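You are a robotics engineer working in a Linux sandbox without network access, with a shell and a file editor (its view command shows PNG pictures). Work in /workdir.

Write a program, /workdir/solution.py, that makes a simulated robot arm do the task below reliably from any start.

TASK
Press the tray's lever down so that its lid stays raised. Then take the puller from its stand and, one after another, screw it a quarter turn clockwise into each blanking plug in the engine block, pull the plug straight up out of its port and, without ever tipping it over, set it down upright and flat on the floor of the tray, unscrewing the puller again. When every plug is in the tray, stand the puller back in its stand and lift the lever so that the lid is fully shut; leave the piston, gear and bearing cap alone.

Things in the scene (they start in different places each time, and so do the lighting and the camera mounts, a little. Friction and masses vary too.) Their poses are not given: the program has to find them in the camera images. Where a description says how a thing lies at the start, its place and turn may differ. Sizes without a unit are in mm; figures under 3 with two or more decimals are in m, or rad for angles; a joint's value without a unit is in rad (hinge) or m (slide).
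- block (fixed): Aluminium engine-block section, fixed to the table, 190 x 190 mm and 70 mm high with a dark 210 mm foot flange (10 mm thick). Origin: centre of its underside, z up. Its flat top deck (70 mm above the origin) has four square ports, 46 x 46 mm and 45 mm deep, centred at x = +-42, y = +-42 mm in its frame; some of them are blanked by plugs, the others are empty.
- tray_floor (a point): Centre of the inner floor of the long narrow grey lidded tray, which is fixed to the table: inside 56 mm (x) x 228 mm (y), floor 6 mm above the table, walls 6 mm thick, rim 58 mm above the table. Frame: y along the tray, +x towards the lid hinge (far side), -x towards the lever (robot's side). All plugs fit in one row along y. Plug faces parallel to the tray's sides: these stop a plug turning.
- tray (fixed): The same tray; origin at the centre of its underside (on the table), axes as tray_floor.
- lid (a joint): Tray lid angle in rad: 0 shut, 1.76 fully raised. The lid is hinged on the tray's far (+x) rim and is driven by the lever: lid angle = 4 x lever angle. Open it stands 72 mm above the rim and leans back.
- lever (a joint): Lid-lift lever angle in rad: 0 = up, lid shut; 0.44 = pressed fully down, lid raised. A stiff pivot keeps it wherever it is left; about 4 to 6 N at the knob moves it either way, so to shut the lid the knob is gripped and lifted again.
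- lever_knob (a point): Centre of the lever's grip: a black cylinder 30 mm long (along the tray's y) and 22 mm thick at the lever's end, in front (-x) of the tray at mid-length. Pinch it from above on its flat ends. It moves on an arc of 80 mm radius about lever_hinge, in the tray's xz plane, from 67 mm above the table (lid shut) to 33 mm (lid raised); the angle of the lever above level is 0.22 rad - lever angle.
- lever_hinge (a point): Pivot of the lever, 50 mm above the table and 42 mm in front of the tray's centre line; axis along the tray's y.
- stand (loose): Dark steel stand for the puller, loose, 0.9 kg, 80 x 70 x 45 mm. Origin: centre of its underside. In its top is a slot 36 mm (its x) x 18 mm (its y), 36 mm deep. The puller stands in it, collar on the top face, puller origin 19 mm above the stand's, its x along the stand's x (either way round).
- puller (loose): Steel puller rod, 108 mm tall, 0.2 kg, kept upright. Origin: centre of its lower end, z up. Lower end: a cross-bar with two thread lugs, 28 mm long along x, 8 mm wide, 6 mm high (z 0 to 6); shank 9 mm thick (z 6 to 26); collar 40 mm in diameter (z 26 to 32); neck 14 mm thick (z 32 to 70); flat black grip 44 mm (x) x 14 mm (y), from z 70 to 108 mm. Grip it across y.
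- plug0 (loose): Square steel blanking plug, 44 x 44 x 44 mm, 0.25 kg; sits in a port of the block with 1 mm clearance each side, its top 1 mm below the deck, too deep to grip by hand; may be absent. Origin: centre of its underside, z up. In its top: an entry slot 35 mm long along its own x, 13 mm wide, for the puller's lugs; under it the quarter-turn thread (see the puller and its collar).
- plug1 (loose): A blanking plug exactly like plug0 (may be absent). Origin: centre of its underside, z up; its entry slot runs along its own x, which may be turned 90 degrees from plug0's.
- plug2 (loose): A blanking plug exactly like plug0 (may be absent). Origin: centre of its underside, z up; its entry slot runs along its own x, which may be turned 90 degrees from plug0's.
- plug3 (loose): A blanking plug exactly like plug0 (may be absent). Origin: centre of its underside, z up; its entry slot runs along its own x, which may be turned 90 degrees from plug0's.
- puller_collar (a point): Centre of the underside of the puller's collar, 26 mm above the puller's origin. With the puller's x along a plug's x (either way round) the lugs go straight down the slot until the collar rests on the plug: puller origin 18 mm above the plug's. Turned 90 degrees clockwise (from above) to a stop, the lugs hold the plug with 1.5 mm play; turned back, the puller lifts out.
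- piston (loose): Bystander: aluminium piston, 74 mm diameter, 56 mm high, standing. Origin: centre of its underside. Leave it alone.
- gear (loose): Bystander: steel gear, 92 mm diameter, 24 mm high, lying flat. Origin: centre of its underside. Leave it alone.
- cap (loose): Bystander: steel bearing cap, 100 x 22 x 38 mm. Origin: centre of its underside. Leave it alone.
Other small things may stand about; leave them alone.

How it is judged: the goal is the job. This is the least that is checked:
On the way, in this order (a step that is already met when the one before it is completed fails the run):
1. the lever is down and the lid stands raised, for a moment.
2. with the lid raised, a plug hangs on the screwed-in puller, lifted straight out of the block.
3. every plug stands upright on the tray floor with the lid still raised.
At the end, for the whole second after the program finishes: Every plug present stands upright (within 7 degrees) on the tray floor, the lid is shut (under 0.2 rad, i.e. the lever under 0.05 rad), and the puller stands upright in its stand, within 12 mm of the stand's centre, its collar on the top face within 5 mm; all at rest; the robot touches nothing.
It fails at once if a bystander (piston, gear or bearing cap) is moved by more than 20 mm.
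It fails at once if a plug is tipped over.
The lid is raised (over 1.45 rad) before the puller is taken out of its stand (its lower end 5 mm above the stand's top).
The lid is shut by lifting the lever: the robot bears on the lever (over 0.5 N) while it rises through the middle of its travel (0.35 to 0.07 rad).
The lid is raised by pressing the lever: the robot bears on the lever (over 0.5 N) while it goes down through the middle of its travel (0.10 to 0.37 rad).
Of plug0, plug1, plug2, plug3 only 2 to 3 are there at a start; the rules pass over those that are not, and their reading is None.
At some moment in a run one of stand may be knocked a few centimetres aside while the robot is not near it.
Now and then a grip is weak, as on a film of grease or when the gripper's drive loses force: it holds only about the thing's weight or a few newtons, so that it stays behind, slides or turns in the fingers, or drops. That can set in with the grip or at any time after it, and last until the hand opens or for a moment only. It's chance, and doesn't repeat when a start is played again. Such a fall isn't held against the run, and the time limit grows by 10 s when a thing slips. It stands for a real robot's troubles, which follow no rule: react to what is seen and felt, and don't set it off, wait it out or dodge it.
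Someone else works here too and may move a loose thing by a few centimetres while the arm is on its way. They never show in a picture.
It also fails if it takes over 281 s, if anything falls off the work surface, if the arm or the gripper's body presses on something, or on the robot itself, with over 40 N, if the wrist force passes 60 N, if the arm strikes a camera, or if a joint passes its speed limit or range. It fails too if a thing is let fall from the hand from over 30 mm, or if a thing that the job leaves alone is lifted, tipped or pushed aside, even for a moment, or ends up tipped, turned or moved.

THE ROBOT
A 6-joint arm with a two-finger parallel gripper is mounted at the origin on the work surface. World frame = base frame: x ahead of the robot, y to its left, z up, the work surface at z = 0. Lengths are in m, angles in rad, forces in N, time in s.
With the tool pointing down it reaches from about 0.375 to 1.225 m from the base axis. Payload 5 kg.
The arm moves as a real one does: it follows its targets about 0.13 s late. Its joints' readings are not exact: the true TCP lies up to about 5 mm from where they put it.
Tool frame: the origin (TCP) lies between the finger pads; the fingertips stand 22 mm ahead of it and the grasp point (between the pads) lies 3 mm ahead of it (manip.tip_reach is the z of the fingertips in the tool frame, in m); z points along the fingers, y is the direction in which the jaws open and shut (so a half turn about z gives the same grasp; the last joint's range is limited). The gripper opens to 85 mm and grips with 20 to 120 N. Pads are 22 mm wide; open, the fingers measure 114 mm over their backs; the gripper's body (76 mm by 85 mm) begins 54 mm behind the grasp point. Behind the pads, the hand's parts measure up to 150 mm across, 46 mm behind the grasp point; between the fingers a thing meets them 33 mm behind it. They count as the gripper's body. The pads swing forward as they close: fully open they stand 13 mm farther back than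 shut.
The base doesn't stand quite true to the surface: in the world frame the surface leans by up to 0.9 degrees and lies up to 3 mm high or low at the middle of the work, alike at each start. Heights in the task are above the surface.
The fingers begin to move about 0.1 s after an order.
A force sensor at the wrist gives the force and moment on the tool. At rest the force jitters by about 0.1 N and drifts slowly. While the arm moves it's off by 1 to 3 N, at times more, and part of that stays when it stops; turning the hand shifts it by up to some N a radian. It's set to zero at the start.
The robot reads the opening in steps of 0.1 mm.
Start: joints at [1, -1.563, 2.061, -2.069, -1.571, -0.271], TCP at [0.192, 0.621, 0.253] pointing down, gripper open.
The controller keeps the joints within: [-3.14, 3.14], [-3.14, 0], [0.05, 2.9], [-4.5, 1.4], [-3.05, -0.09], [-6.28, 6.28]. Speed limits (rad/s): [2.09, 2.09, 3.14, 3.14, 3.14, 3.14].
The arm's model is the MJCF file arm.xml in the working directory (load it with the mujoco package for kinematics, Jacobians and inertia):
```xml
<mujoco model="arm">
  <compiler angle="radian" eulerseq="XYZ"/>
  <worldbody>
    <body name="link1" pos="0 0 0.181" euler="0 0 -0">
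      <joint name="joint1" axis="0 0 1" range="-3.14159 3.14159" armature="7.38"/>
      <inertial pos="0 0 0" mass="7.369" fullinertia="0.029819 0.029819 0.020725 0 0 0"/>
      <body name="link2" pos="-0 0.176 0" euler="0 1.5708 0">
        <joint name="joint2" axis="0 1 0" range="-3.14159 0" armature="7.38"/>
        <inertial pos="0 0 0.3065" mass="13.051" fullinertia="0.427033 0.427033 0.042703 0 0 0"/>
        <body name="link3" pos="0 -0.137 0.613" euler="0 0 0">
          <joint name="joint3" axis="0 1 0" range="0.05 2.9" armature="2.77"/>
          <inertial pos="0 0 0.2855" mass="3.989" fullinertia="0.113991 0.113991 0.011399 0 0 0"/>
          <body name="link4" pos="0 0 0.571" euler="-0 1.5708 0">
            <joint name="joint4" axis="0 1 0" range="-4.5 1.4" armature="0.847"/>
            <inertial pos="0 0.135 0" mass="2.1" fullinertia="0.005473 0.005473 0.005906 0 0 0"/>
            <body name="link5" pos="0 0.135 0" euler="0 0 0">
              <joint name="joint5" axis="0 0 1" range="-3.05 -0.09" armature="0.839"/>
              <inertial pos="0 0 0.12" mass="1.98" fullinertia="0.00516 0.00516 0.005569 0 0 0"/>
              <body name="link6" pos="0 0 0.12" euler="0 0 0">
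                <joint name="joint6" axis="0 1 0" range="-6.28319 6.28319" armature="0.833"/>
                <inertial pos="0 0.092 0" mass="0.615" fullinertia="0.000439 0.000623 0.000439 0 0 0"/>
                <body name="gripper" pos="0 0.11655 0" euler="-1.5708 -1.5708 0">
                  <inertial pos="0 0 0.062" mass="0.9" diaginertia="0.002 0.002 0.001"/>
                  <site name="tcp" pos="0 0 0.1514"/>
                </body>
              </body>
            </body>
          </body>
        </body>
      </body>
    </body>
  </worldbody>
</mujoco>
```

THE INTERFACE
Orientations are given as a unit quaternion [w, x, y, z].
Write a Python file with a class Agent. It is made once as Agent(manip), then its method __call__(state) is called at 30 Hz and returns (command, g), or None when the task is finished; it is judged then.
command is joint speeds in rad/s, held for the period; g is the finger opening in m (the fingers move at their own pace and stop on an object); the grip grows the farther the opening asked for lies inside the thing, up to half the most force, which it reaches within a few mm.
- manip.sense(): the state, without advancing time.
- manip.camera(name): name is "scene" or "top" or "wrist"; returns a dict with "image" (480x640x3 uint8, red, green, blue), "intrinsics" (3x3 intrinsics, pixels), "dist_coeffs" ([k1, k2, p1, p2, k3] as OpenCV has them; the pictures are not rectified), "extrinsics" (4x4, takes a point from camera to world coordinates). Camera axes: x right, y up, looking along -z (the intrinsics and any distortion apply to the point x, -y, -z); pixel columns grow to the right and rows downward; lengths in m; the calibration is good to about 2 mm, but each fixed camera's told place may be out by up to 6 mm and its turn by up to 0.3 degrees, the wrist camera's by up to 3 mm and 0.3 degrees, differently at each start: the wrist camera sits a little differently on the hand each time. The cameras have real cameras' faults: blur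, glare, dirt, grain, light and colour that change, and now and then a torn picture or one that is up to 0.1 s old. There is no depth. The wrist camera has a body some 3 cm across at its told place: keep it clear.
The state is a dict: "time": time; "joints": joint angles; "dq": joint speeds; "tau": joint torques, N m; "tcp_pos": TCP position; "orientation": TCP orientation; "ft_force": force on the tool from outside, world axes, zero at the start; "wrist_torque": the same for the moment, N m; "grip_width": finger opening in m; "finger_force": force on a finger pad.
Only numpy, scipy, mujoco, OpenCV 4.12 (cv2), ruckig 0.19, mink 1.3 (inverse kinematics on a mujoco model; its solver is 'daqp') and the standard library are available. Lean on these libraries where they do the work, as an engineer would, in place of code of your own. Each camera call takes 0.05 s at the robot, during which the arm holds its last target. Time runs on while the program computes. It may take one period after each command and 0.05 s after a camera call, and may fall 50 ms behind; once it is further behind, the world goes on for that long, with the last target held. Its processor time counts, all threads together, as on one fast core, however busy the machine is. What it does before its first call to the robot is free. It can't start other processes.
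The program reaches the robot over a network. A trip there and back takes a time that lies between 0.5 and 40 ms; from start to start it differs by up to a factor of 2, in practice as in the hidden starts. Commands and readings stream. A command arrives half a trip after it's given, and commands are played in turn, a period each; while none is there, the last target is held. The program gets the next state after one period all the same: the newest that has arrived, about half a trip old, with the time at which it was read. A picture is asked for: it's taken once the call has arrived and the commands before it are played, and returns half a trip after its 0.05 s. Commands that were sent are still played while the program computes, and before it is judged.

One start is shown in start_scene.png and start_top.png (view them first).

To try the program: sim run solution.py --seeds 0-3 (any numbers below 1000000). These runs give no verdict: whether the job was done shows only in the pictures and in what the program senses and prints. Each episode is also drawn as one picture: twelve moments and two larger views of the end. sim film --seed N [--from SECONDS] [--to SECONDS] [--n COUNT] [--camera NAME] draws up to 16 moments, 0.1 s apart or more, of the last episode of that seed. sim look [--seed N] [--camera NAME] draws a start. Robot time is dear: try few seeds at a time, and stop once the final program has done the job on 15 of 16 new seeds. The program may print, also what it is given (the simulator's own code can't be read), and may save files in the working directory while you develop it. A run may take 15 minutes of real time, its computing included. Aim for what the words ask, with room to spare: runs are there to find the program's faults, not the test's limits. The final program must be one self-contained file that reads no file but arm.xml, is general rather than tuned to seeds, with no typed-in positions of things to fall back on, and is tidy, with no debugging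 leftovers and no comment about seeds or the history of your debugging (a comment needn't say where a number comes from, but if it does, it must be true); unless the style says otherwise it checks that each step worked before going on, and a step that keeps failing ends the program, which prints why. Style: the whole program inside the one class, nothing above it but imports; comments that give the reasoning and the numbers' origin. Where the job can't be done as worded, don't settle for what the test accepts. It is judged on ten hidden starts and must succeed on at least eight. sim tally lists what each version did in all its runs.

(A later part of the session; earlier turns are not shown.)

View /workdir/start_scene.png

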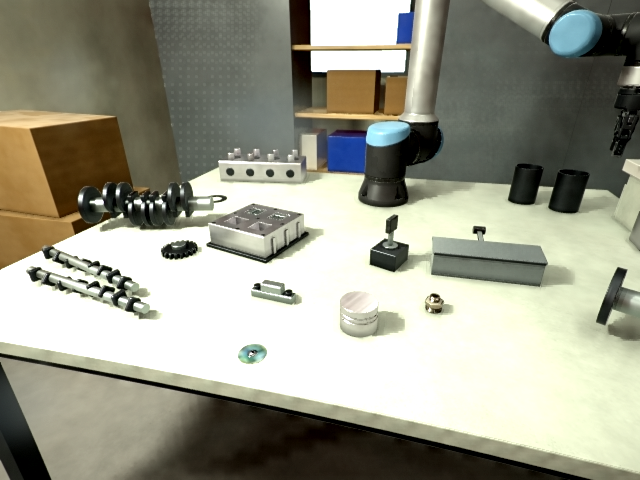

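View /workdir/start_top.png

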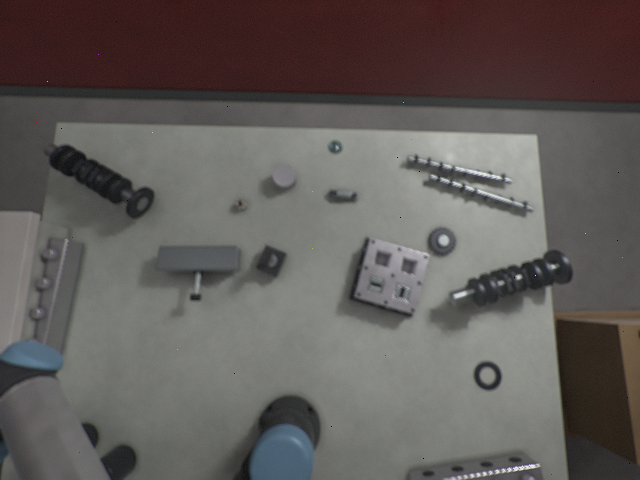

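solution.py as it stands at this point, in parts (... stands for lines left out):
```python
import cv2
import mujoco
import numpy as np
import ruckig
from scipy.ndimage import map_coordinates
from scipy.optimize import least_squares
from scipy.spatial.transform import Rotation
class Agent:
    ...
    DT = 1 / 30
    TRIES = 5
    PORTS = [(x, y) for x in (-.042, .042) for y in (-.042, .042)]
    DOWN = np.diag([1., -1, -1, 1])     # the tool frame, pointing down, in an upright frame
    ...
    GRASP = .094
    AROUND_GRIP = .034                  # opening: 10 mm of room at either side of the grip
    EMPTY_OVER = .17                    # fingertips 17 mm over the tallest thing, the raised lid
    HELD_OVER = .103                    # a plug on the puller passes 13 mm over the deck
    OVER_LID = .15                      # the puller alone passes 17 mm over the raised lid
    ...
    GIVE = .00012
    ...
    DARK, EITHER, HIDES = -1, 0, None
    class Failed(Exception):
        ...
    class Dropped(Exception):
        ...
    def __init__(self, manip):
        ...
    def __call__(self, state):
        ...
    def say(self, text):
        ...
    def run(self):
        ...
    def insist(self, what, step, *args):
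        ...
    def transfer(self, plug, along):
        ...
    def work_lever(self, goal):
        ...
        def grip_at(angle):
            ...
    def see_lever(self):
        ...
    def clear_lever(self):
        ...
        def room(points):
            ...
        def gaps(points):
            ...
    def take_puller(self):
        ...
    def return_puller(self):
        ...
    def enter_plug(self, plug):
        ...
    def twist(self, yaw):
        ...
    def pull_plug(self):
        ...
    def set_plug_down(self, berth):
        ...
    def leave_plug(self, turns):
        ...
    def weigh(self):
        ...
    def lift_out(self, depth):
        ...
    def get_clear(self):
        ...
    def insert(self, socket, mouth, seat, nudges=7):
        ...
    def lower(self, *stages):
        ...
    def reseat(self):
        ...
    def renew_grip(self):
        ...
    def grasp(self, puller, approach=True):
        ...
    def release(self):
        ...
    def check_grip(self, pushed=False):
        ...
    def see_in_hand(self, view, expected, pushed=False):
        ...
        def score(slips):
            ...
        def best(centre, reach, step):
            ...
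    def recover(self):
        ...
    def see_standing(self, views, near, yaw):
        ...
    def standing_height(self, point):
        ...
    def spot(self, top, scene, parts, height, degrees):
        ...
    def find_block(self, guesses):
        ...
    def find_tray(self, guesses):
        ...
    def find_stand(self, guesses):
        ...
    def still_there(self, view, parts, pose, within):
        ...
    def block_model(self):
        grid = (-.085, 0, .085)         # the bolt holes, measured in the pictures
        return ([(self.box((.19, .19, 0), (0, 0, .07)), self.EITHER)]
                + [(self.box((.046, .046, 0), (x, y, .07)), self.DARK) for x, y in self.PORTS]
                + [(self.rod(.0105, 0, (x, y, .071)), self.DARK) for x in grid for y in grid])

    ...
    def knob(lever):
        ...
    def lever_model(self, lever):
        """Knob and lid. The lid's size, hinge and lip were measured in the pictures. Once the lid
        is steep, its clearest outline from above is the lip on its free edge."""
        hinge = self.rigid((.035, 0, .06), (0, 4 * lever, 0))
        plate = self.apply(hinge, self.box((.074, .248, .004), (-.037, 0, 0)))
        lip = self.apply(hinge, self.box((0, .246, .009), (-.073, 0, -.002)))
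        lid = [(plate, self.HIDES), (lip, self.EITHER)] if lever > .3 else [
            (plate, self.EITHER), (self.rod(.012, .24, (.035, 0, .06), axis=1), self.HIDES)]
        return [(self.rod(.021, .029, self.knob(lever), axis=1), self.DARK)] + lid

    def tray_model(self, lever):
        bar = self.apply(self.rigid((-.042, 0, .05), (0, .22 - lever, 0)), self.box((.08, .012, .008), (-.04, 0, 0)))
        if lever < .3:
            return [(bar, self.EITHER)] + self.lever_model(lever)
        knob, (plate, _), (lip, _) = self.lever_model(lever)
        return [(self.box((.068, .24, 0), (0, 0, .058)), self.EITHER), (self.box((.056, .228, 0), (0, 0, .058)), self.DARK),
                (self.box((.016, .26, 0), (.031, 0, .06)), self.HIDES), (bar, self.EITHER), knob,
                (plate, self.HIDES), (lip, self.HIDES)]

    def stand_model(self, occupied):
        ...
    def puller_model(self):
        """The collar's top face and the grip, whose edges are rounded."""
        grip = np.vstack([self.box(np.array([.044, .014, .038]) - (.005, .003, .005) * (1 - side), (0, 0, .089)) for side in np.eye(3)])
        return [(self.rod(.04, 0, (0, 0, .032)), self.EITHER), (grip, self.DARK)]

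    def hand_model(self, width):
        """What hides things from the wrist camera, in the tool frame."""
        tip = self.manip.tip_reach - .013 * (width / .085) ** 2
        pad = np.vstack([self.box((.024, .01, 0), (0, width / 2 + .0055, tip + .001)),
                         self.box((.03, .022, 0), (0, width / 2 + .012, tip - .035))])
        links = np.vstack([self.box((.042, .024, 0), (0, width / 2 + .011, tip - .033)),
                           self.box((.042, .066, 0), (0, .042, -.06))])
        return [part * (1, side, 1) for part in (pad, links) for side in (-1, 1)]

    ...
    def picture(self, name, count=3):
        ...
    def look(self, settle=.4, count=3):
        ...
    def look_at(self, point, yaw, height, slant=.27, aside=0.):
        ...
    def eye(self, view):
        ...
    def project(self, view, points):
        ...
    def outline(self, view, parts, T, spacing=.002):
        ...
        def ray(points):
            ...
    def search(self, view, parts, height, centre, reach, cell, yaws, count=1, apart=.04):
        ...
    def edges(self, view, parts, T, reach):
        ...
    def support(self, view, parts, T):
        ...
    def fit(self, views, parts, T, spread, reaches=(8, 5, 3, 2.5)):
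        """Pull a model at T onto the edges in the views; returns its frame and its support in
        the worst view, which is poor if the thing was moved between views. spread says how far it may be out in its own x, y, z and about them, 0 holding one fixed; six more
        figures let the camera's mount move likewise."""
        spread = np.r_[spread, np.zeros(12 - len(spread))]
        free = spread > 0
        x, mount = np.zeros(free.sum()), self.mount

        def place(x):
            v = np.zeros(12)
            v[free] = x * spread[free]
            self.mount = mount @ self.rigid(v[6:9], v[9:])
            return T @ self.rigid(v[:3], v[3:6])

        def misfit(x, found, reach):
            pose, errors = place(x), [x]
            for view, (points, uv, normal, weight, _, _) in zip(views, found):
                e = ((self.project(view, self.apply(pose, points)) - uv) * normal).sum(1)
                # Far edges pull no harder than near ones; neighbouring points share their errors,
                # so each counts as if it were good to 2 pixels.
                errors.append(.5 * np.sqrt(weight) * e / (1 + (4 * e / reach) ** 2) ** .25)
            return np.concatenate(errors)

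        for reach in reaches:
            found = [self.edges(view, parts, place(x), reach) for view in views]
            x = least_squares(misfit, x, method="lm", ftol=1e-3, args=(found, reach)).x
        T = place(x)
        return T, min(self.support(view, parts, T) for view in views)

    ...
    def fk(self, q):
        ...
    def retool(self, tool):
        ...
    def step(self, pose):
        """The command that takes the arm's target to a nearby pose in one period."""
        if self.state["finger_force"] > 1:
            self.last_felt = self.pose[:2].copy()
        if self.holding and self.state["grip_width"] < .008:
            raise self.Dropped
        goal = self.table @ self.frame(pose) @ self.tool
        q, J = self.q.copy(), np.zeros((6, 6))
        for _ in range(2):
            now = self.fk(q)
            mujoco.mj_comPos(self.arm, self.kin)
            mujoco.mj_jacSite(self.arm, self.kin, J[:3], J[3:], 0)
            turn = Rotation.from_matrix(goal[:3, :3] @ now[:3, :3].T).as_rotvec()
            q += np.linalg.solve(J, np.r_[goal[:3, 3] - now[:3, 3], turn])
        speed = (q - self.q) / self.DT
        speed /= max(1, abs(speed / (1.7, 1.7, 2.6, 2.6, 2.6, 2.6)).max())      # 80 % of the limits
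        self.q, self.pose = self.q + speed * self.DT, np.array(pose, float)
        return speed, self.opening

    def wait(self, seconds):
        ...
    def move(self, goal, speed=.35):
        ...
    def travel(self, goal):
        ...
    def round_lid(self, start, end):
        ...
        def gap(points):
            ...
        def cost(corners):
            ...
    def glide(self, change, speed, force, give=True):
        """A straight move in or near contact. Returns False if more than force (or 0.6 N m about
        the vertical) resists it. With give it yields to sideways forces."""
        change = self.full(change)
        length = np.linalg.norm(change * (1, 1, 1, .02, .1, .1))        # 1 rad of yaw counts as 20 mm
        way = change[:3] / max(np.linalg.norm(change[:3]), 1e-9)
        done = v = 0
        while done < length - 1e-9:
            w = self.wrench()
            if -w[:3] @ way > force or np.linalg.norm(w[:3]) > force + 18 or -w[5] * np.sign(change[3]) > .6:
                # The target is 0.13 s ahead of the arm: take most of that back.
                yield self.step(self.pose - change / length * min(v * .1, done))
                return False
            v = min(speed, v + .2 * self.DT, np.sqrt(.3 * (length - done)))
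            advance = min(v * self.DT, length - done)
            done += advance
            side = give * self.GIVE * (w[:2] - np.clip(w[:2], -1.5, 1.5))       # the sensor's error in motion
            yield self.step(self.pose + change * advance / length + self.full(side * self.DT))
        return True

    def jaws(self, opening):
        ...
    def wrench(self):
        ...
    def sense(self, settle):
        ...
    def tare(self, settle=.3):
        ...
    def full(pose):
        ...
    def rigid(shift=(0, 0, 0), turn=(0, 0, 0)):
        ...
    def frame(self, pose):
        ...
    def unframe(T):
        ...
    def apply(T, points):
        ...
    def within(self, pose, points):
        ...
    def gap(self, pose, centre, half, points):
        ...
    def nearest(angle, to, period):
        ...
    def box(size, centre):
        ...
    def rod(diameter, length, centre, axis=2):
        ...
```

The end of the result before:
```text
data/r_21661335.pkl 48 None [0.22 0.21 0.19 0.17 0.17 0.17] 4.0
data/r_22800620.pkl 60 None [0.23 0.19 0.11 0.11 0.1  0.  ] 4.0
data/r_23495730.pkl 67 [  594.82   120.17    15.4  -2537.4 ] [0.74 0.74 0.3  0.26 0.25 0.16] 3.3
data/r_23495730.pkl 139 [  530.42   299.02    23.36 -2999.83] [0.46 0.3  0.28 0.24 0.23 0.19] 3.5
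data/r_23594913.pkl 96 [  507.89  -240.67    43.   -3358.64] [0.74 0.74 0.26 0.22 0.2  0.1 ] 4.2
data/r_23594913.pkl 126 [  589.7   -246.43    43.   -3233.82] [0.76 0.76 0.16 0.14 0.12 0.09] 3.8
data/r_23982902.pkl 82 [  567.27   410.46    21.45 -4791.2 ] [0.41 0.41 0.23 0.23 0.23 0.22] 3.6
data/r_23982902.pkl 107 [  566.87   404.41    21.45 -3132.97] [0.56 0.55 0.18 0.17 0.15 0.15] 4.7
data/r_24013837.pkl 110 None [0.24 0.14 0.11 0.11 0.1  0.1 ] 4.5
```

```bash
cd /workdir; sed -n 1,480p solution.py
```

```bash
cd /workdir; sed -n 480,620p solution.py; grep -n "def fit" -A8 solution.py; awk 'length>120{print FILENAME":"NR": "length}' solution.py; wc -l solution.py
```

```text
import cv2
import mujoco
import numpy as np
import ruckig
from scipy.ndimage import map_coordinates
from scipy.optimize import least_squares
from scipy.spatial.transform import Rotation


class Agent:
    """Moves the blanking plugs from the engine block into the lidded tray with the puller.

    The job is a generator (run) that yields one command a period. The top camera says roughly
    where things are, the wrist camera places them to about 0.5 mm, and the last millimetres are
    found by touch.

    A pose is [x, y, z, yaw, pitch, roll] in the table's frame, angles left out being zero. It is
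    the TCP's while the hand is empty and the puller's origin's while the hand holds the puller.
    Dimensions are the task's, unless a comment says they were measured in the pictures.
    """

    DT = 1 / 30
    TRIES = 5
    PORTS = [(x, y) for x in (-.042, .042) for y in (-.042, .042)]
    DOWN = np.diag([1., -1, -1, 1])     # the tool frame, pointing down, in an upright frame
    # TCP above the puller's origin: the pads cover most of the grip (70 to 108 mm), and in the
    # tray the wide finger links stay above the raised lid.
    GRASP = .094
    AROUND_GRIP = .034                  # opening: 10 mm of room at either side of the grip
    EMPTY_OVER = .17                    # fingertips 17 mm over the tallest thing, the raised lid
    HELD_OVER = .103                    # a plug on the puller passes 13 mm over the deck
    OVER_LID = .15                      # the puller alone passes 17 mm over the raised lid
    # Sideways yield in contact, m/s per N. Contacts measure about 30 N/mm and the loop's delay is
    # about 0.17 s, so this settles without ringing.
    GIVE = .00012
    # How a part of a model looks beside its surroundings; one that only HIDES has no edges sought.
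    DARK, EITHER, HIDES = -1, 0, None

    class Failed(Exception):
        """A step cannot be made to work."""

    class Dropped(Exception):
        """The puller has left the fingers."""

    def __init__(self, manip):
        cv2.setNumThreads(1)
        self.manip = manip
        self.arm = mujoco.MjModel.from_xml_path("arm.xml")
        self.kin = mujoco.MjData(self.arm)
        self.state = None
        self.q = self.pose = None       # the arm's target, as joint angles and as a pose
        self.opening = .085
        self.tool = self.DOWN           # the tool frame in the frame that self.pose describes
        self.table = np.eye(4)          # the table's frame in the world
        self.told = None                # the wrist camera in the tool frame, as the robot tells it
        self.mount = np.eye(4)          # the correction to that
        self.zero = np.zeros(6)         # the force sensor's offset
        self.block = self.tray = self.stand = None
        self.lever = 0.
        self.seat = None                # where the puller's origin was when it last stood on something
        self.last_felt = None           # where the hand was when the fingers last bore on something
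        self.holding = False            # the puller is in the hand
        self.loaded = False             # a plug is screwed onto the puller
        self.unsure = False             # the grip has slipped or gone slack and is to be renewed
        self.job = self.run()

    def __call__(self, state):
        self.state = state
        if self.q is None:
            self.q = np.array(state["joints"])
            self.pose = self.unframe(self.fk(self.q) @ self.DOWN)
        try:
            return next(self.job, None)
        except self.Failed as why:
            self.say(f"giving up: {why}")
            return None

    def say(self, text):
        print(f"{self.state['time']:6.1f} s  {text}")

    # ------------------------------------------------------------------------------ the job

    def run(self):
        self.told = np.linalg.inv(self.fk(self.q)) @ self.manip.camera("wrist")["extrinsics"]
        top, scene = self.picture("top"), self.picture("scene")
        blocks = self.spot(top, scene, self.block_model()[:5], .07, np.arange(-45, 45, 3))
        trays = self.spot(top, scene, self.tray_model(0), .06, np.arange(-45, 45, 2.5))
        stands = self.spot(top, scene, self.stand_model(True), .045, np.arange(-90, 90, 7.5))
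        plugs = yield from self.find_block(blocks)
        yield from self.find_stand(stands)
        yield from self.find_tray(trays)

        yield from self.work_lever(.44)
        yield from self.insist("taking the puller", self.take_puller)
        # 70 mm apart, plugs cannot touch however they turn. The far end is filled first, so that
        # nothing is carried over a plug that already stands there.
        far = -np.sign(self.within(self.tray, self.block[:3])[1])
        for n, plug in enumerate(plugs):
            yield from self.transfer(plug, far * .07 * (1 - n))
            self.say(f"plug {n + 1} of {len(plugs)} stands in the tray")
        yield from self.insist("standing the puller back", self.return_puller)
        yield from self.work_lever(0.)
        self.say("done")

    def insist(self, what, step, *args):
        """Repeat a step, which can start from wherever it was left, until it reports success."""
        lost = False
        for _ in range(self.TRIES):
            try:
                if lost:
                    yield from self.recover()
                    lost = False
                if (yield from step(*args)):
                    return
            except self.Dropped:
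                self.say(f"lost the puller while {what}")
                lost = True
        raise self.Failed(f"{what} failed {self.TRIES} times")

    def transfer(self, plug, along):
        # Of the equivalent yaws, these keep the lid out of the wrist camera's view of the puller
        # and the last joint well within its range.
        plug[3] = self.nearest(plug[3], -2.1, np.pi)
        screwed = plug[3] - np.pi / 2
        yaw = min(self.tray[3] - np.pi, self.tray[3] - 1.5 * np.pi, key=lambda a: abs(a - screwed))
        berth = np.r_[self.apply(self.frame(self.tray), (0, along, .006)), yaw]
        yield from self.insist("entering a plug", self.enter_plug, plug)
        yield from self.insist("screwing in", self.twist, screwed)
        self.loaded = True
        yield from self.insist("pulling a plug", self.pull_plug)
        yield from self.insist("setting a plug down", self.set_plug_down, berth)
        yield from self.insist("unscrewing", self.twist, yaw + np.pi / 2)
        yield from self.insist("leaving a plug", self.leave_plug, iter((.2, -.4, .6, -.8)))

    # ------------------------------------------------------------------------------ the lever

    def work_lever(self, goal):
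        """Grip the knob and take it along its arc to the stop, until the camera sees it there."""
        def grip_at(angle):
            # The knob sits 5 mm ahead of the grasp point: the fingertips stay 19 mm off the table.
            return np.r_[self.apply(self.frame(self.tray), self.knob(angle) + (0, 0, .008)), self.tray[3], 0, 0]

        for _ in range(self.TRIES):
            yield from self.clear_lever()
            self.opening = .05
            yield from self.travel(grip_at(self.lever) + (0, 0, .03, 0, 0, 0))
            yield from self.tare()
            yield from self.move(grip_at(self.lever), .06)
            if .026 < (yield from self.jaws(.028)) and self.state["finger_force"] > 0.5:
                way = np.sign(goal - .22)
                near = goal - way * .03         # 2.4 mm short of the stop
                # With the knob turning between the pads the lever takes 10 to 14 N.
                for angle in np.linspace(self.lever, near, 3)[1:] if way * (near - self.lever) > 0 else ():
                    if not (yield from self.glide(grip_at(angle) - self.pose, .02, 22)):
                        break
                else:
                    # Turning, the knob also creeps some 4 mm in the pads, so the hand may go 9 mm beyond.
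                    yield from self.glide(grip_at(goal + way * .11) - self.pose, .0035, 19)
            yield from self.jaws(.05)
            yield from self.see_lever()
            if abs(self.lever - goal) < (.045 if goal else .02):
                self.say("the lid is raised" if goal else "the lid is shut")
                return
            self.say(f"the lever is at {self.lever:.2f} rad, not {goal:.2f}")
        raise self.Failed("the lever does not go to its stop")

    def see_lever(self):
        view = yield from self.look_at(self.apply(self.frame(self.tray), (-.01, 0, .06)), self.tray[3], .24, .16)
        # Only the parts that move count; the lid turns four times as far, so it shows the angle best.
        angles = np.arange(0, .445, .005)
        scores = [self.support(view, self.lever_model(a), self.frame(self.tray)) for a in angles]
        if max(scores) < .3:
            raise self.Failed("cannot see the lever")
        self.lever = angles[np.argmax(scores)]
        if self.lever > .39:
            # The open rim places the tray better than the lid did.
            views = [view, (yield from self.look_at(self.tray[:3] + (0, 0, .06), self.tray[3], .19, .25))]
            T, support = self.fit(views, self.tray_model(self.lever), self.frame(self.tray),
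                                  (.005, .005, .002, 0, 0, .02))
            if support > .35:
                self.tray = self.unframe(T)[:4]

    def clear_lever(self):
        """If the stand is where the hand or the knob must go, slide it away by the puller, which
        stays in its slot."""
        def room(points):
            # The hand on the knob takes up 76 x 150 mm; the puller's radius is 23 mm.
            return self.gap(self.tray, (-.1, 0), (.06, .075), points) - .023

        def gaps(points):
            return np.stack([self.gap(self.tray, (0, 0), (.038, .124), points),
                             self.gap(self.tray, (-.085, 0), (.047, .015), points),
                             self.gap(self.block, (0, 0), (.105, .105), points)], -1)

        if room(self.stand[:3]) > .08:          # too far for a knock to have put it in the way
            return
        for _ in range(self.TRIES):
            puller = yield from self.find_stand([self.stand])
            if room(self.stand[:3]) > .015:
                return
            # The shortest slide that makes room, 35 mm if it can be had, on which the stand (corners
            # at 53 mm) comes no closer to anything fixed than it is, and that ends within reach.
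            turns = np.radians(np.arange(0, 360, 5))
            slides = np.array([(d * np.cos(a), d * np.sin(a), 0) for d in np.arange(.02, .2, .005) for a in turns])
            paths = self.stand[:3] + slides[:, None] * np.linspace(0, 1, 12)[:, None]
            good = (np.all(gaps(paths) >= np.minimum(gaps(self.stand[:3]) - .001, .056), axis=(1, 2))
                    & (room(paths[:, -1]) > .024) & (np.linalg.norm(paths[:, -1], axis=1) > .385))
            if not good.any():
                break
            cost = np.linalg.norm(slides, axis=1) - 3 * np.minimum(room(paths[:, -1]), .035)
            slide = slides[good][cost[good].argmin()]
            self.say("sliding the stand away from the lever")
            try:
                if (yield from self.grasp(puller)):
                    yield from self.glide((0, 0, .001), .01, 10)    # the collar well off the stand
                    yield from self.glide(slide, .03, 20, give=False)
                    yield from self.glide(-.004 * slide / np.linalg.norm(slide), .02, 20, give=False)
            except self.Dropped:
                self.say("lost the puller while sliding the stand")
            # After a slip the stand is short of the hand: from between, it is in view wherever it stopped.
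            self.stand[:2] += (self.pose[:2] - puller[:2]) * .6
            yield from self.release()
        raise self.Failed("cannot get the stand away from the lever")

    # ------------------------------------------------------------------------------ the puller

    def take_puller(self):
        if not self.holding:
            puller = yield from self.find_stand([self.stand])
            puller[3] = self.nearest(puller[3], self.pose[3], np.pi)
            if not (yield from self.grasp(puller)):
                return False
        yield from self.weigh()
        return (yield from self.lift_out(.026))

    def return_puller(self):
        if not (yield from self.get_clear()):
            return False
        yield from self.find_stand([self.stand])
        yaw = self.nearest(self.stand[3], self.pose[3], np.pi)
        if not (yield from self.insert(np.r_[self.stand[:3], yaw], .045, .019, nudges=3)):
            return False
        # Had the stand been moved meanwhile, the collar could be resting on its edge.
        if not self.still_there((yield from self.look(.1)), self.stand_model(False), self.stand, .006):
            self.say("the stand has moved")
            return False
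        yield from self.release()
        yield from self.find_stand([self.stand])
        self.say("the puller stands in its stand")
        return True

    def enter_plug(self, plug):
        if not (yield from self.insert(plug, .044, .018)):
            return False
        yield from self.renew_grip()
        return True

    def twist(self, yaw):
        """Turn the puller in a plug. In the middle of the thread's play this takes no torque."""
        if (yield from self.glide((0, 0, 0, yaw - self.pose[3]), .02, 10)):
            return True
        self.say("the thread binds")
        yield from self.glide((0, 0, 0, -.2 * np.sign(yaw - self.pose[3])), .02, 10)
        yield from self.reseat()
        return False

    def pull_plug(self):
        if (yield from self.weigh()) < 1.2:     # half a plug's weight
            self.say("the plug does not come with the puller")
            yield from self.reseat()
            return False
        return (yield from self.lift_out(.0465))

    def set_plug_down(self, berth):
        # The plug hangs with its underside 19.5 mm below the puller's origin.
        if not (yield from self.insert(berth, .052 + .0195, .018, nudges=5)):
            return False
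        yield from self.renew_grip()
        return True

    def leave_plug(self, turns):
        if (yield from self.weigh()) > 1.2:
            self.say("the plug still hangs on the puller")
            yield from self.reseat()
            yield from self.twist(self.pose[3] + next(turns))
            return False
        self.loaded = False
        return (yield from self.lift_out(.026))

    def weigh(self):
        """Lift the seated puller 8 mm, past the thread's play; returns the weight that has come on."""
        for _ in range(self.TRIES):
            yield from self.tare(.2)
            yield from self.glide((0, 0, .008), .02, 12)
            weight = -(yield from self.sense(.2))[2]
            yield from self.check_grip()
            if not self.unsure:
                return weight
            yield from self.reseat()
        raise self.Failed("the puller keeps slipping")

    def lift_out(self, depth):
        """Lift the puller straight out of a socket of this depth to its travelling height. If the
        grip has slipped or gone slack, put it back, grip it afresh and return False."""
        mouth = self.seat[2] + depth
        yield from self.glide((0, 0, max(mouth + .003 - self.pose[2], 0)), .035, 15)
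        if self.pose[2] > mouth:
            yield from self.move(np.r_[self.pose[:2], max(self.HELD_OVER, self.pose[2]), self.pose[3:]])
            yield from self.check_grip()
            if not self.unsure:
                return True
            if self.pose[2] > mouth + .005:
                yield from self.move(np.r_[self.seat[:2], self.pose[2:4]])
        # If it no longer finds its way back in, it is free, and safest carried on to the next socket.
        return not (yield from self.reseat()) and self.pose[2] > mouth - .005

    def get_clear(self):
        """A puller that has been picked up again may stand in any of the sockets, the deepest being 54 mm."""
        return np.linalg.norm(self.pose[:3] - self.seat) > .005 or (yield from self.lift_out(.054))

    def insert(self, socket, mouth, seat, nudges=7):
        """Lower the puller into a socket until it is seated. mouth and seat are the heights of its
        origin over the socket's when it enters and when it is home. If it lands on the mouth it
        tries a little to the side, in steps that are smaller than the narrowest clearance."""
        mouth, seat = socket[2] + mouth, socket[2] + seat
        if not (yield from self.get_clear()):
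            return False
        for nudge in ((0, 0), (.003, 0), (-.003, 0), (0, .0025), (0, -.0025), (.006, 0), (-.006, 0))[:nudges]:
            place = self.apply(self.frame(socket), (*nudge, 0))[:2]
            if np.linalg.norm(place - self.pose[:2]) > .015:
                yield from self.travel(np.r_[place, self.HELD_OVER, socket[3]])
            yield from self.check_grip()
            doubt = .009 if self.unsure else .005       # in the height of the puller's lower end
            yield from self.move(np.r_[place, max(self.pose[2], mouth + doubt), socket[3]])
            touched = yield from self.lower((mouth + doubt, .035), (mouth - doubt, .01),
                                            (seat + doubt, .022), (seat - doubt, .005))
            if abs(self.pose[2] - seat) < .007 and (touched or self.unsure):
                self.seat = np.r_[place, seat]
                return True
            self.say(f"stopped {(self.pose[2] - seat) * 1000:.0f} mm above the seat" if touched else "met no seat")
            yield from self.glide((0, 0, max(mouth + doubt - self.pose[2], .003)), .02, 12)
            if not touched:
                break
        return False

    def lower(self, *stages):
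        """Lower the puller through stages of (height, speed) and return whether it met something.
        An impact adds about 2 N for each mm/s, so the speeds are low wherever one is likely."""
        yield from self.tare(.2)
        force = 5.5 if self.loaded else 3       # 3 N more than the plug's weight coming off
        touched = False
        for height, speed in stages:
            # A stop counts only if it is still felt at rest; otherwise creep on.
            for speed in (speed, .005, .005):
                if (yield from self.glide((0, 0, min(height - self.pose[2], 0)), speed, force)):
                    break
                touched = (yield from self.sense(.1))[2] > 1.2
                if touched:
                    break
            else:
                touched = True
            if touched:
                break
        if touched:
            # Rise until the collar no longer presses, and on to the middle of the 1.5 mm of play.
            for _ in range(40):
                if self.wrench()[2] < force - 2:
                    break
                yield self.step(self.pose + (0, 0, .00005, 0, 0, 0))
            yield from self.glide((0, 0, .0004), .004, 10)
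        # A weak grip lets the puller ride up in the fingers before any force builds up.
        yield from self.check_grip(pushed=not touched)
        return touched

    def reseat(self):
        """Lower the puller back onto the seat it has just left and, if it gets there, grip it afresh."""
        yield from self.lower((self.seat[2] + .009, .012), (self.seat[2] - .004, .005))
        if self.pose[2] > self.seat[2] + .009:
            return False
        self.unsure = True
        yield from self.renew_grip()
        return True

    def renew_grip(self):
        """With the puller seated: if the grip is in doubt, let go and take it again."""
        if self.unsure:
            self.say("renewing the grip")
            seated = np.r_[self.seat, self.pose[3]]
            yield from self.release()
            if not (yield from self.grasp(seated, approach=False)):
                raise self.Dropped

    def grasp(self, puller, approach=True):
        """Grip the upright puller across its grip."""
        goal = np.r_[puller[:3] + (0, 0, self.GRASP), puller[3], 0, 0]
        self.opening = self.AROUND_GRIP
        if approach:
            yield from self.travel(goal + (0, 0, .045, 0, 0, 0))
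            if not self.still_there((yield from self.look()), self.puller_model(), puller, .003):
                self.say("the puller has moved while the arm was on its way")
                return False
        yield from self.tare(.1 if approach else .2)
        if not (yield from self.glide(goal - self.pose, .035, 6, give=False)):
            self.say("the fingers met something on the way to the puller")
            yield from self.move(self.pose + (0, 0, .02, 0, 0, 0))
            return False
        if not .011 < (yield from self.jaws(0.)) < .017:
            self.say("the fingers did not close on the puller's grip")
            yield from self.jaws(self.AROUND_GRIP)
            return False
        self.retool(self.rigid((0, 0, self.GRASP)) @ self.DOWN)
        self.holding, self.unsure, self.seat = True, False, puller[:3].copy()
        yield from self.glide((0, 0, .0007), .004, 10)      # in a plug, the middle of the thread's play
        return True

    def release(self):
        self.holding = self.unsure = False
        self.retool(self.DOWN)
        yield from self.jaws(self.AROUND_GRIP)

    def check_grip(self, pushed=False):
        """See how the puller sits in the fingers. If it has slid or turned, steer it as it now sits."""
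        view = yield from self.look(.1, 2)
        hand = np.linalg.inv(self.table) @ view["hand"]
        seen = self.see_in_hand(view, hand @ np.linalg.inv(self.tool), pushed)
        if seen is not None:
            before = self.pose.copy()
            self.retool(np.linalg.inv(seen) @ hand)
            change = self.pose - before
            self.say(f"the puller has slipped {-change[2] * 1000:.0f} mm and turned {np.degrees(change[4]):.0f} deg")
            self.unsure = True
        elif self.state["finger_force"] < 40 and not self.unsure:       # a sound grip reads close to 60 N
            self.say("the grip has gone slack")
            self.unsure = True

    def see_in_hand(self, view, expected, pushed=False):
        """The puller's frame if it is seen to be elsewhere than expected, otherwise None. Between
        flat pads it can only slide along them and turn about their normal, and it slides upwards
        only if it has been pushed."""
        pivot = self.rigid((0, 0, self.GRASP))
        collar, grip = [(corners - pivot[:3, 3], shade) for corners, shade in self.puller_model()]
        nominal = np.linalg.inv(self.table) @ view["hand"] @ self.DOWN
        points, tangents, _, part = self.outline(dict(view, screens=view["screens"][:4]), [collar, grip], nominal, .0015)
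        # The collar and the grip's near and far edges each have a fixed share of the say.
        group = np.where(part == 0, 0, np.where(points[:, 0] > 0, 1, 2))
        useful = (part == 0) | (abs(tangents[:, 1]) > .7)
        points, tangents, group = points[useful], tangents[useful], group[useful]
        share = np.array([.55, .15, .3])[group] / np.bincount(group)[group]
        uv = self.project(view, self.apply(nominal, points))
        d = self.project(view, self.apply(nominal, points + 1e-4 * tangents)) - uv
        normal = np.c_[-d[:, 1], d[:, 0]] / np.linalg.norm(d, axis=1)[:, None]
        slopes = np.dstack(np.gradient(np.log(view["grey"]))[::-1])
        slopes = cv2.GaussianBlur(slopes, (0, 0), 1.)

        def score(slips):
            x, z, pitch = slips.T[..., None]
            c, s = np.cos(pitch), np.sin(pitch)
            moved = np.stack([c * points[:, 0] + s * points[:, 2] + x, points[:, 1] + 0 * x,
                              c * points[:, 2] - s * points[:, 0] + z], -1)
            g = cv2.remap(slopes, self.project(view, self.apply(nominal, moved)).astype("f4"), None, cv2.INTER_LINEAR)
            across = abs((g * normal).sum(-1))
            match = across ** 2 / ((g * g).sum(-1) + .02 ** 2) * across / (across + .02) @ share
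            # One picture hardly shows a slide along the line of sight. Weight pulls along z, so a
            # sideways slide or a turn has to earn its place.
            return match - 20 * abs(slips[:, 0] - was[0]) - .3 * abs(slips[:, 2] - was[2])

        def best(centre, reach, step):
            axes = [np.arange(c - r, c + r + s / 2, s) for c, r, s in zip(centre, reach, step)]
            slips = np.stack(np.meshgrid(*axes), -1).reshape(-1, 3)
            scores = score(slips)
            return slips[scores.argmax()], scores.max()

        was = self.unframe(np.linalg.inv(nominal) @ expected @ pivot)[[0, 2, 4]]
        _, unmoved = best(was, (.001, .002, .025), (.001, .0005, .005))
        low, high = -.036, .016 if pushed else was[1]       # out of the pads; against the palm
        slip, _ = best((was[0], (low + high) / 2, 0), (0, abs(high - low) / 2, .4), (1, .001, .016))
        slip, moved = best(slip, (.003, .002, .04), (.001, .0005, .008))
        if moved < max(unmoved + .08, .4):
            return None
        return nominal @ self.rigid((slip[0], 0, slip[1]), (0, slip[2], 0)) @ np.linalg.inv(pivot)
```

```text
        return nominal @ self.rigid((slip[0], 0, slip[1]), (0, slip[2], 0)) @ np.linalg.inv(pivot)

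    def recover(self):
        """Find the puller where it has been left or has landed, and grip it again."""
        near, yaw = self.last_felt, self.pose[3]
        if self.holding:
            yield from self.release()
        for _ in range(3):
            # High enough to pass over a puller that stands on a plug on the deck.
            yield from self.move(np.r_[self.pose[:2], max(self.pose[2], .24), self.pose[3:]], .15)
            views = []
            for turn, slant in ((0, .25), (0, 0), (np.pi / 2 * np.sign(-2.8 - yaw), .25)):
                views.append((yield from self.look_at(np.r_[near, .08], yaw + turn, .26, slant)))
            puller = self.see_standing(views, near, yaw)
            if puller is not None and (yield from self.grasp(puller)):
                return
        raise self.Failed("the puller is not standing where it fell, and this program cannot pick up one that lies")

    def see_standing(self, views, near, yaw):
        """The upright puller's pose, back in its last seat or anywhere within 9 cm of near, or None."""
        parts = self.puller_model()
        guesses = [np.r_[self.seat, yaw]]
        for height in (.02, .043, .088):        # low down, in a port, on the deck
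            raised = [(corners + (0, 0, height), shade) for corners, shade in parts]
            for view in views[:2]:
                for pose, _ in self.search(view, raised, height + .06, near, (.09, .09), .002,
                                           np.radians(np.arange(0, 180, 10)), 4, .012):
                    pose[2] = self.standing_height(pose[:3])
                    if abs(pose[2] - height) < .01:
                        guesses.append(pose)
        T, support = max((self.fit(views, parts, self.frame(pose), (.005, .005, 0, 0, 0, .1)) for pose in guesses),
                         key=lambda fit: fit[1])
        pose = self.unframe(T)
        return np.r_[pose[:3], self.nearest(pose[3], yaw, np.pi)] if support > .33 else None

    def standing_height(self, point):
        """How high the origin of an upright puller is here: in the stand, or else in a plug."""
        if self.gap(self.block, (0, 0), (.095, .095), point) == 0:
            in_port = min(self.gap(self.block, port, (.005, .005), point) for port in self.PORTS) == 0
            return self.block[2] + (.025 if in_port else .07) + .018
        if self.gap(self.tray, (0, 0), (.028, .114), point) == 0:
            return self.tray[2] + .006 + .018
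        return self.stand[2] + (.018 if self.loaded else .019)

    # ------------------------------------------------------------------------------ finding things

    def spot(self, top, scene, parts, height, degrees):
        """The likeliest places of a thing in the arm's working area, best first. The top camera
        proposes them and the scene camera, which sees things from the side, helps to rank them."""
        found = self.search(top, parts, height, (.65, 0), (.32, .6), .004, np.radians(degrees), 4)
        side = [self.search(scene, parts, height, pose, (.016, .016), .004, pose[3] + np.radians([-4, 0, 4]))[0][1]
                for pose, _ in found]
        return [found[i][0] for i in np.argsort([-score - extra for (_, score), extra in zip(found, side)])]

    def find_block(self, guesses):
        """Place the block and return the plugs' poses. Its bolt holes, seen from several sides, also
        calibrate the wrist camera's mount and give the table's height and lean."""
        parts = self.block_model()
        for guess in guesses:
            deck, yaw = guess[:3] + (0, 0, .07), guess[3]
            views = [(yield from self.look_at(deck, yaw + np.pi / 2, .21))]
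            guess, score = self.search(views[0], parts, .07, guess, (.03, .03), .002, yaw + np.radians(np.arange(-6, 7, 1.5)))[0]
            if score < .25:
                continue
            for turn, height, aside in ((0, .21, .06), (0, .21, -.06), (-1, .21, 0), (-1, .17, 0)):
                views.append((yield from self.look_at(deck, yaw + turn * np.pi / 2, height, aside=aside)))
            spread = [.01] * 5 + [.05] + [.002] * 6
            T, _ = self.fit(views, parts, self.frame(guess), spread, reaches=(12, 7))
            self.mount = np.eye(4)
            T, support = self.fit(views, parts[5:], T, spread, reaches=(10, 6, 3, 3))
            if support > .45:
                break
            self.mount = np.eye(4)
        else:
            raise self.Failed("cannot find the block")
        self.table = T @ self.rigid(turn=(0, 0, -self.unframe(T)[3])) @ self.rigid(-T[:3, 3] * (1, 1, 0))
        self.block = self.unframe(np.linalg.inv(self.table) @ T)[:4]
        self.retool(self.DOWN)

        # A slot is a strip darker than both its sides: by 0.6 or more in the logarithm of the
        # brightness, as measured, where an empty port gives under 0.2.
        X, Y = np.mgrid[-15:16, -15:16] * .001
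        plugs = []
        for x, y in self.PORTS:
            top = self.apply(self.frame(self.block), np.stack([X + x, Y + y, X * 0 + .069], -1))
            patch = np.mean([cv2.remap(np.log(view["grey"]), self.project(view, top).astype("f4"), None, cv2.INTER_LINEAR)
                             for view in views], 0)
            darkness = [min(patch[(abs(along) < .013) & (side * across > .009)].mean() for side in (-1, 1))
                        - patch[(abs(along) < .013) & (abs(across) < .004)].mean() for along, across in ((X, Y), (Y, X))]
            if max(darkness) > .36:
                plugs.append(np.r_[self.apply(self.frame(self.block), (x, y, .025)),
                                   self.block[3] + np.argmax(darkness) * np.pi / 2])
        if not 2 <= len(plugs) <= 3:
            raise self.Failed(f"the block seems to hold {len(plugs)} plugs, not 2 or 3")
        self.say(f"the block holds {len(plugs)} plugs")
        return plugs

    def find_tray(self, guesses):
        for guess in guesses:
            lid, yaw = guess[:3] + (0, 0, .06), guess[3]
            views = [(yield from self.look_at(lid, yaw, .22, .2)), (yield from self.look_at(lid, yaw, .17, .0))]
            guess, _ = self.search(views[0], self.tray_model(0), .06, guess, (.03, .03), .002,
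                                   yaw + np.radians(np.arange(-6, 7, 1.5)))[0]
            # The lid may start a little ajar.
            fits = {angle: self.fit(views, self.tray_model(angle), self.frame(guess), (.01, .01, .001, 0, 0, .05))
                    for angle in (0, .015, .03, .045)}
            self.lever = max(fits, key=lambda angle: fits[angle][1])
            T, support = fits[self.lever]
            if support > .35:
                self.tray = self.unframe(T)[:4]
                return
        raise self.Failed("cannot find the tray")

    def find_stand(self, guesses):
        """Place the stand, which may have been moved by some centimetres from each guess. With the
        hand empty, the puller has to be seen standing in it, and its pose is returned."""
        occupied = not self.holding
        parts = self.stand_model(occupied)
        close = .2 if occupied else self.OVER_LID
        for guess in guesses:
            # The camera goes on the robot's side, or the hand would come too near the base.
            yaw = self.nearest(guess[3], -2.8, np.pi)
            for higher, reach in ((.04, .08), (.11, .14), (.07, .1)):
                views = [(yield from self.look_at(guess[:3] + (0, 0, .045), yaw, close + higher, .2 if occupied else .1))]
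                pose, _ = self.search(views[0], parts, .045, guess, (reach, reach), .002,
                                      guess[3] + np.radians(np.arange(-90, 90, 5)))[0]
                if self.fit(views, parts, self.frame(pose), (.01, .01, 0, 0, 0, .1))[1] < .35:
                    continue
                views.append((yield from self.look_at(pose[:3] + (0, 0, .045), yaw, close, 0.)))
                T, support = self.fit(views, parts, self.frame(pose), (.01, .01, .001, 0, 0, .1))
                if support < .35:
                    continue
                puller = None
                if occupied:        # the slot leaves the puller about 4 mm of room each way
                    P, support = self.fit(views, self.puller_model(), T @ self.rigid((0, 0, .019)), (.003, .003, 0, 0, 0, .05))
                    puller = self.unframe(P)[:4]
                if support > .3:
                    self.stand = self.unframe(T)[:4]
                    return puller
        raise self.Failed("cannot see the puller in its stand" if occupied else "cannot find the stand")

821:    def fit(self, views, parts, T, spread, reaches=(8, 5, 3, 2.5)):
822-        """Pull a model at T onto the edges in the views; returns its frame and its support in
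823-        the worst view, which is poor if the thing was moved between views. spread says how far it may be out in its own x, y, z and about them, 0 holding one fixed; six more
824-        figures let the camera's mount move likewise."""
825-        spread = np.r_[spread, np.zeros(12 - len(spread))]
826-        free = spread > 0
827-        x, mount = np.zeros(free.sum()), self.mount
828-
829-        def place(x):
solution.py:443: 121
solution.py:541: 129
solution.py:565: 122
solution.py:568: 121
solution.py:603: 122
solution.py:614: 127
solution.py:653: 124
solution.py:663: 136
solution.py:823: 174
1022 solution.py
```

```bash
cd /workdir; python - <<'E'
exec(open('dev/ed.py').read())
rep("places them to about 0.5 mm, and the last millimetres are\n    found by touch.","places them within about a millimetre, and the seats are\n    found by touch.")
rep("unless a comment says they were measured in the pictures.","unless a comment says that they were judged from the pictures.")
rep("fingertips 17 mm over","fingertips 18 mm over"); rep("alone passes 17 mm","alone passes 20 mm")
rep("iter((.2, -.4, .6, -.8)))","iter((.2, -.4, .6, -.8, .4)))")
rep("""    def leave_plug(self, turns):
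""","""    def leave_plug(self, turns):
        \"\"\"If the plug has turned along, the lugs miss its slot: turns are tried to either side.\"\"\"
""")
rep("""    def pull_plug(self):
""","""    def pull_plug(self):
        \"\"\"The plug is out of its port after the port's 45 mm and the thread's 1.5 mm of play.\"\"\"
""")
rep("        points, tangents, _, part = self.outline(dict(view, screens=view[\"screens\"][:4]), [collar, grip], nominal, .0015)",
"        fingers_only = dict(view, screens=self.hand_model(self.state[\"grip_width\"]))\n        points, tangents, _, part = self.outline(fingers_only, [collar, grip], nominal, .0015)")
rep("""            guess, score = self.search(views[0], parts, .07, guess, (.03, .03), .002, yaw + np.radians(np.arange(-6, 7, 1.5)))[0]""",
"""            guess, score = self.search(views[0], parts, .07, guess, (.03, .03), .002,
                                       yaw + np.radians(np.arange(-6, 7, 1.5)))[0]""")
rep("""            spread = [.01] * 5 + [.05] + [.002] * 6
""","""            # All edges bring the fit close; the holes alone, whose edges are unbiased, finish it.
            spread = [.01] * 5 + [.05] + [.002] * 6
""")
between("        # A slot is a strip darker","    def find_tray(",'''        plugs = [plug for port in self.PORTS if (plug := self.see_plug(views, port)) is not None]
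        if not 2 <= len(plugs) <= 3:
            raise self.Failed(f"the block seems to hold {len(plugs)} plugs, not 2 or 3")
        self.say(f"the block holds {len(plugs)} plugs")
        return plugs

    def see_plug(self, views, port):
        """The pose of the plug in a port, or None. Its slot is a strip darker than both its sides:
        by 0.6 or more in the logarithm of the brightness, as measured; an empty port gives under 0.2."""
        X, Y = np.mgrid[-15:16, -15:16] * .001
        top = self.apply(self.frame(self.block), np.stack([X + port[0], Y + port[1], X * 0 + .069], -1))
        patch = np.mean([cv2.remap(np.log(view["grey"]), self.project(view, top).astype("f4"), None, cv2.INTER_LINEAR)
                         for view in views], 0)
        darkness = []
        for along, across in ((X, Y), (Y, X)):
            sides = [patch[(abs(along) < .013) & (side * across > .009)].mean() for side in (-1, 1)]
            darkness.append(min(sides) - patch[(abs(along) < .013) & (abs(across) < .004)].mean())
        if max(darkness) < .36:
            return None
        return np.r_[self.apply(self.frame(self.block), (*port, .025)), self.block[3] + np.argmax(darkness) * np.pi / 2]

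''')
rep("        self.retool(self.DOWN)\n\n        plugs","        self.retool(self.DOWN)\n        plugs")
rep("""                views = [(yield from self.look_at(guess[:3] + (0, 0, .045), yaw, close + higher, .2 if occupied else .1))]""","""                views = [(yield from self.look_at(guess[:3] + (0, 0, .045), yaw, close + higher, slant))]""")
rep("        close = .2 if occupied else self.OVER_LID","        close, slant = (.2, .2) if occupied else (self.OVER_LID, .1)")
rep("""                    P, support = self.fit(views, self.puller_model(), T @ self.rigid((0, 0, .019)), (.003, .003, 0, 0, 0, .05))""","""                    P, support = self.fit(views, self.puller_model(), T @ self.rigid((0, 0, .019)),
                                          (.003, .003, 0, 0, 0, .05))""")
rep("""returns its frame and its support in
        the worst view, which is poor if the thing was moved between views. spread says how far it may be out in its own x, y, z and about them, 0 holding one fixed; six more
        figures let the camera's mount move likewise.""","""returns its frame and its support in the
        worst view, which is poor if the thing was moved between views. spread says how far it may be
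        out along its own x, y, z and about them, 0 holding one fixed; six more figures let the
        camera's mount move likewise.""")
rep("# the bolt holes, measured in the pictures","# the bolt holes' places and size are judged from the pictures")
rep("""Knob and lid. The lid's size, hinge and lip were measured in the pictures. Once the lid
        is steep, its clearest outline from above is the lip on its free edge.""","""Knob and lid. The lid's size, hinge and lip are judged from the pictures, where the knob
        looks 1 mm smaller than it is. From above, a steep lid shows best by the lip on its free edge.""")
rep("""    def tray_model(self, lever):
""","""    def tray_model(self, lever):
        \"\"\"The lever's bar and the strip that the lid's hinge hides are judged from the pictures.\"\"\"
""")
rep("""        bar = self.apply(self.rigid((-.042, 0, .05), (0, .22 - lever, 0)), self.box((.08, .012, .008), (-.04, 0, 0)))""","""        pivot = self.rigid((-.042, 0, .05), (0, .22 - lever, 0))
        bar = self.apply(pivot, self.box((.08, .012, .008), (-.04, 0, 0)))""")
rep("""self.EITHER), (self.box((.056, .228, 0), (0, 0, .058)), self.DARK),""","""self.EITHER),
                (self.box((.056, .228, 0), (0, 0, .058)), self.DARK),""")
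rep("The collar's top face and the grip, whose edges are rounded.","The collar's top face and the grip, the rounding of whose edges is judged from the pictures.")
rep("""(0, 0, .089)) for side in np.eye(3)])""","""(0, 0, .089))
                          for side in np.eye(3)])""")
rep("What hides things from the wrist camera, in the tool frame.","The fingers, which hide things from the wrist camera: in the tool frame, judged from the pictures.")
rep("# 80 % of the limits","# about 80 % of the limits")
rep("""            side = give * self.GIVE * (w[:2] - np.clip(w[:2], -1.5, 1.5))       # the sensor's error in motion""","""            side = give * self.GIVE * (w[:2] - np.clip(w[:2], -1.5, 1.5))       # 1.5 N may be the sensor's error""")
rep("""    def spot(self, top, scene, parts, height, degrees):
        \"\"\"The likeliest places of a thing in the arm's working area, best first. The top camera
        proposes them and the scene camera, which sees things from the side, helps to rank them.\"\"\"""","""    def spot(self, top, scene, parts, height, degrees):
        \"\"\"The likeliest places of a thing on the 0.64 x 1.2 m of table ahead of the robot, best first.
        The top camera proposes them; the scene camera, which sees them from the side, helps to rank them.\"\"\"""")
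rep("""            # After a slip the stand is short of the hand: from between, it is in view wherever it stopped.""","""            # After a slip the stand stops short of the hand, so the next look is at a point between.""")
rep("""        def gaps(points):
""","""        def gaps(points):       # to the tray, the lever and the block's flange
""")
save()
E
awk 'length>120{print NR": "length}' solution.py; grep -n -i -E "seed|dbg|debug" solution.py; cp solution.py dev/final1.py; time sim run solution.py --seeds 100-107
```

```text
seed 100: ran (153.86 s, 5.32 s of it while the program computed)
  peaks (forces smoothed over 0.04 s; joint_speed as a share of its limit): {'wrist_N': 30.74, 'joint_speed': 0.71}; upsets: ['stand knocked at 19.3 s']
  printed:
      14.4 s  the block holds 3 plugs
      33.4 s  the lid is raised
      71.0 s  plug 1 of 3 stands in the tray
      97.0 s  plug 2 of 3 stands in the tray
     124.8 s  plug 3 of 3 stands in the tray
     140.8 s  the puller stands in its stand
     152.3 s  the lid is shut
     152.3 s  done
seed 101: ran (124.28 s, 4.28 s of it while the program computed)
  peaks (forces smoothed over 0.04 s; joint_speed as a share of its limit): {'wrist_N': 25.3, 'joint_speed': 0.58}; upsets: ['stand knocked at 32.3 s']
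  printed:
      13.2 s  the block holds 2 plugs
      31.4 s  the lid is raised
      68.6 s  plug 1 of 2 stands in the tray
      95.3 s  plug 2 of 2 stands in the tray
     111.5 s  the puller stands in its stand
     122.7 s  the lid is shut
     122.7 s  done
seed 102: ran (124.37 s, 5.12 s of it while the program computed)
  peaks (forces smoothed over 0.04 s; joint_speed as a share of its limit): {'wrist_N': 24.77, 'joint_speed': 0.65}; upsets: ['stand knocked at 55.1 s']
  printed:
      13.6 s  the block holds 2 plugs
      33.0 s  the lid is raised
      69.8 s  plug 1 of 2 stands in the tray
      95.6 s  plug 2 of 2 stands in the tray
     111.8 s  the puller stands in its stand
     122.8 s  the lid is shut
     122.8 s  done
seed 103: ran (128.99 s, 4.11 s of it while the program computed)
  peaks (forces smoothed over 0.04 s; joint_speed as a share of its limit): {'wrist_N': 33.66, 'joint_speed': 0.71}; upsets: ['stand knocked at 35.3 s']
  printed:
      12.6 s  the block holds 2 plugs
      33.7 s  the lid is raised
      71.3 s  plug 1 of 2 stands in the tray
      99.5 s  plug 2 of 2 stands in the tray
     116.2 s  the puller stands in its stand
     127.4 s  the lid is shut
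     127.4 s  done
seed 104: ran (131.26 s, 5.19 s of it while the program computed)
  peaks (forces smoothed over 0.04 s; joint_speed as a share of its limit): {'wrist_N': 25.91, 'joint_speed': 0.6}; upsets: ['stand knocked at 29.8 s']
  printed:
      12.7 s  the block holds 2 plugs
      38.5 s  the lid is raised
      74.5 s  plug 1 of 2 stands in the tray
     100.4 s  plug 2 of 2 stands in the tray
     116.1 s  the puller stands in its stand
     129.7 s  the lid is shut
     129.7 s  done
seed 105: ran (129.35 s, 5.01 s of it while the program computed)
  peaks (forces smoothed over 0.04 s; joint_speed as a share of its limit): {'wrist_N': 25.52, 'joint_speed': 0.63}; upsets: ['stand knocked at 48.1 s']
  printed:
      13.4 s  the block holds 2 plugs
      35.7 s  the lid is raised
      72.9 s  plug 1 of 2 stands in the tray
     100.0 s  plug 2 of 2 stands in the tray
     116.2 s  the puller stands in its stand
     127.7 s  the lid is shut
     127.7 s  done
seed 106: ran (126.33 s, 5.25 s of it while the program computed)
  peaks (forces smoothed over 0.04 s; joint_speed as a share of its limit): {'wrist_N': 34.21, 'joint_speed': 0.71}; upsets: ['stand knocked at 52.4 s']
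  printed:
      13.7 s  the block holds 2 plugs
      32.2 s  the lid is raised
      69.7 s  plug 1 of 2 stands in the tray
      97.4 s  plug 2 of 2 stands in the tray
     113.7 s  the puller stands in its stand
     124.9 s  the lid is shut
     124.9 s  done
seed 107: ran (166.68 s, 4.88 s of it while the program computed)
  peaks (forces smoothed over 0.04 s; joint_speed as a share of its limit): {'wrist_N': 26.2, 'joint_speed': 0.58}; upsets: ['stand knocked at 18.9 s']
  printed:
      13.2 s  the block holds 3 plugs
      25.7 s  sliding the stand away from the lever
      47.0 s  the lid is raised
      84.5 s  plug 1 of 3 stands in the tray
     110.0 s  plug 2 of 3 stands in the tray
     135.3 s  plug 3 of 3 stands in the tray
     151.2 s  the puller stands in its stand
     165.2 s  the lid is shut
     165.2 s  done
seed 100 drawn, picture: /workdir/pics/film_48_100.png
seed 101 drawn, picture: /workdir/pics/film_48_101.png
seed 102 drawn, picture: /workdir/pics/film_48_102.png
seed 103 drawn, picture: /workdir/pics/film_48_103.png
seed 104 drawn, picture: /workdir/pics/film_48_104.png
seed 105 drawn, picture: /workdir/pics/film_48_105.png
seed 106 drawn, picture: /workdir/pics/film_48_106.png
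seed 107 drawn, picture: /workdir/pics/film_48_107.png
8 run

real	14m59.938s
user	0m0.050s
sys	0m0.016s
```

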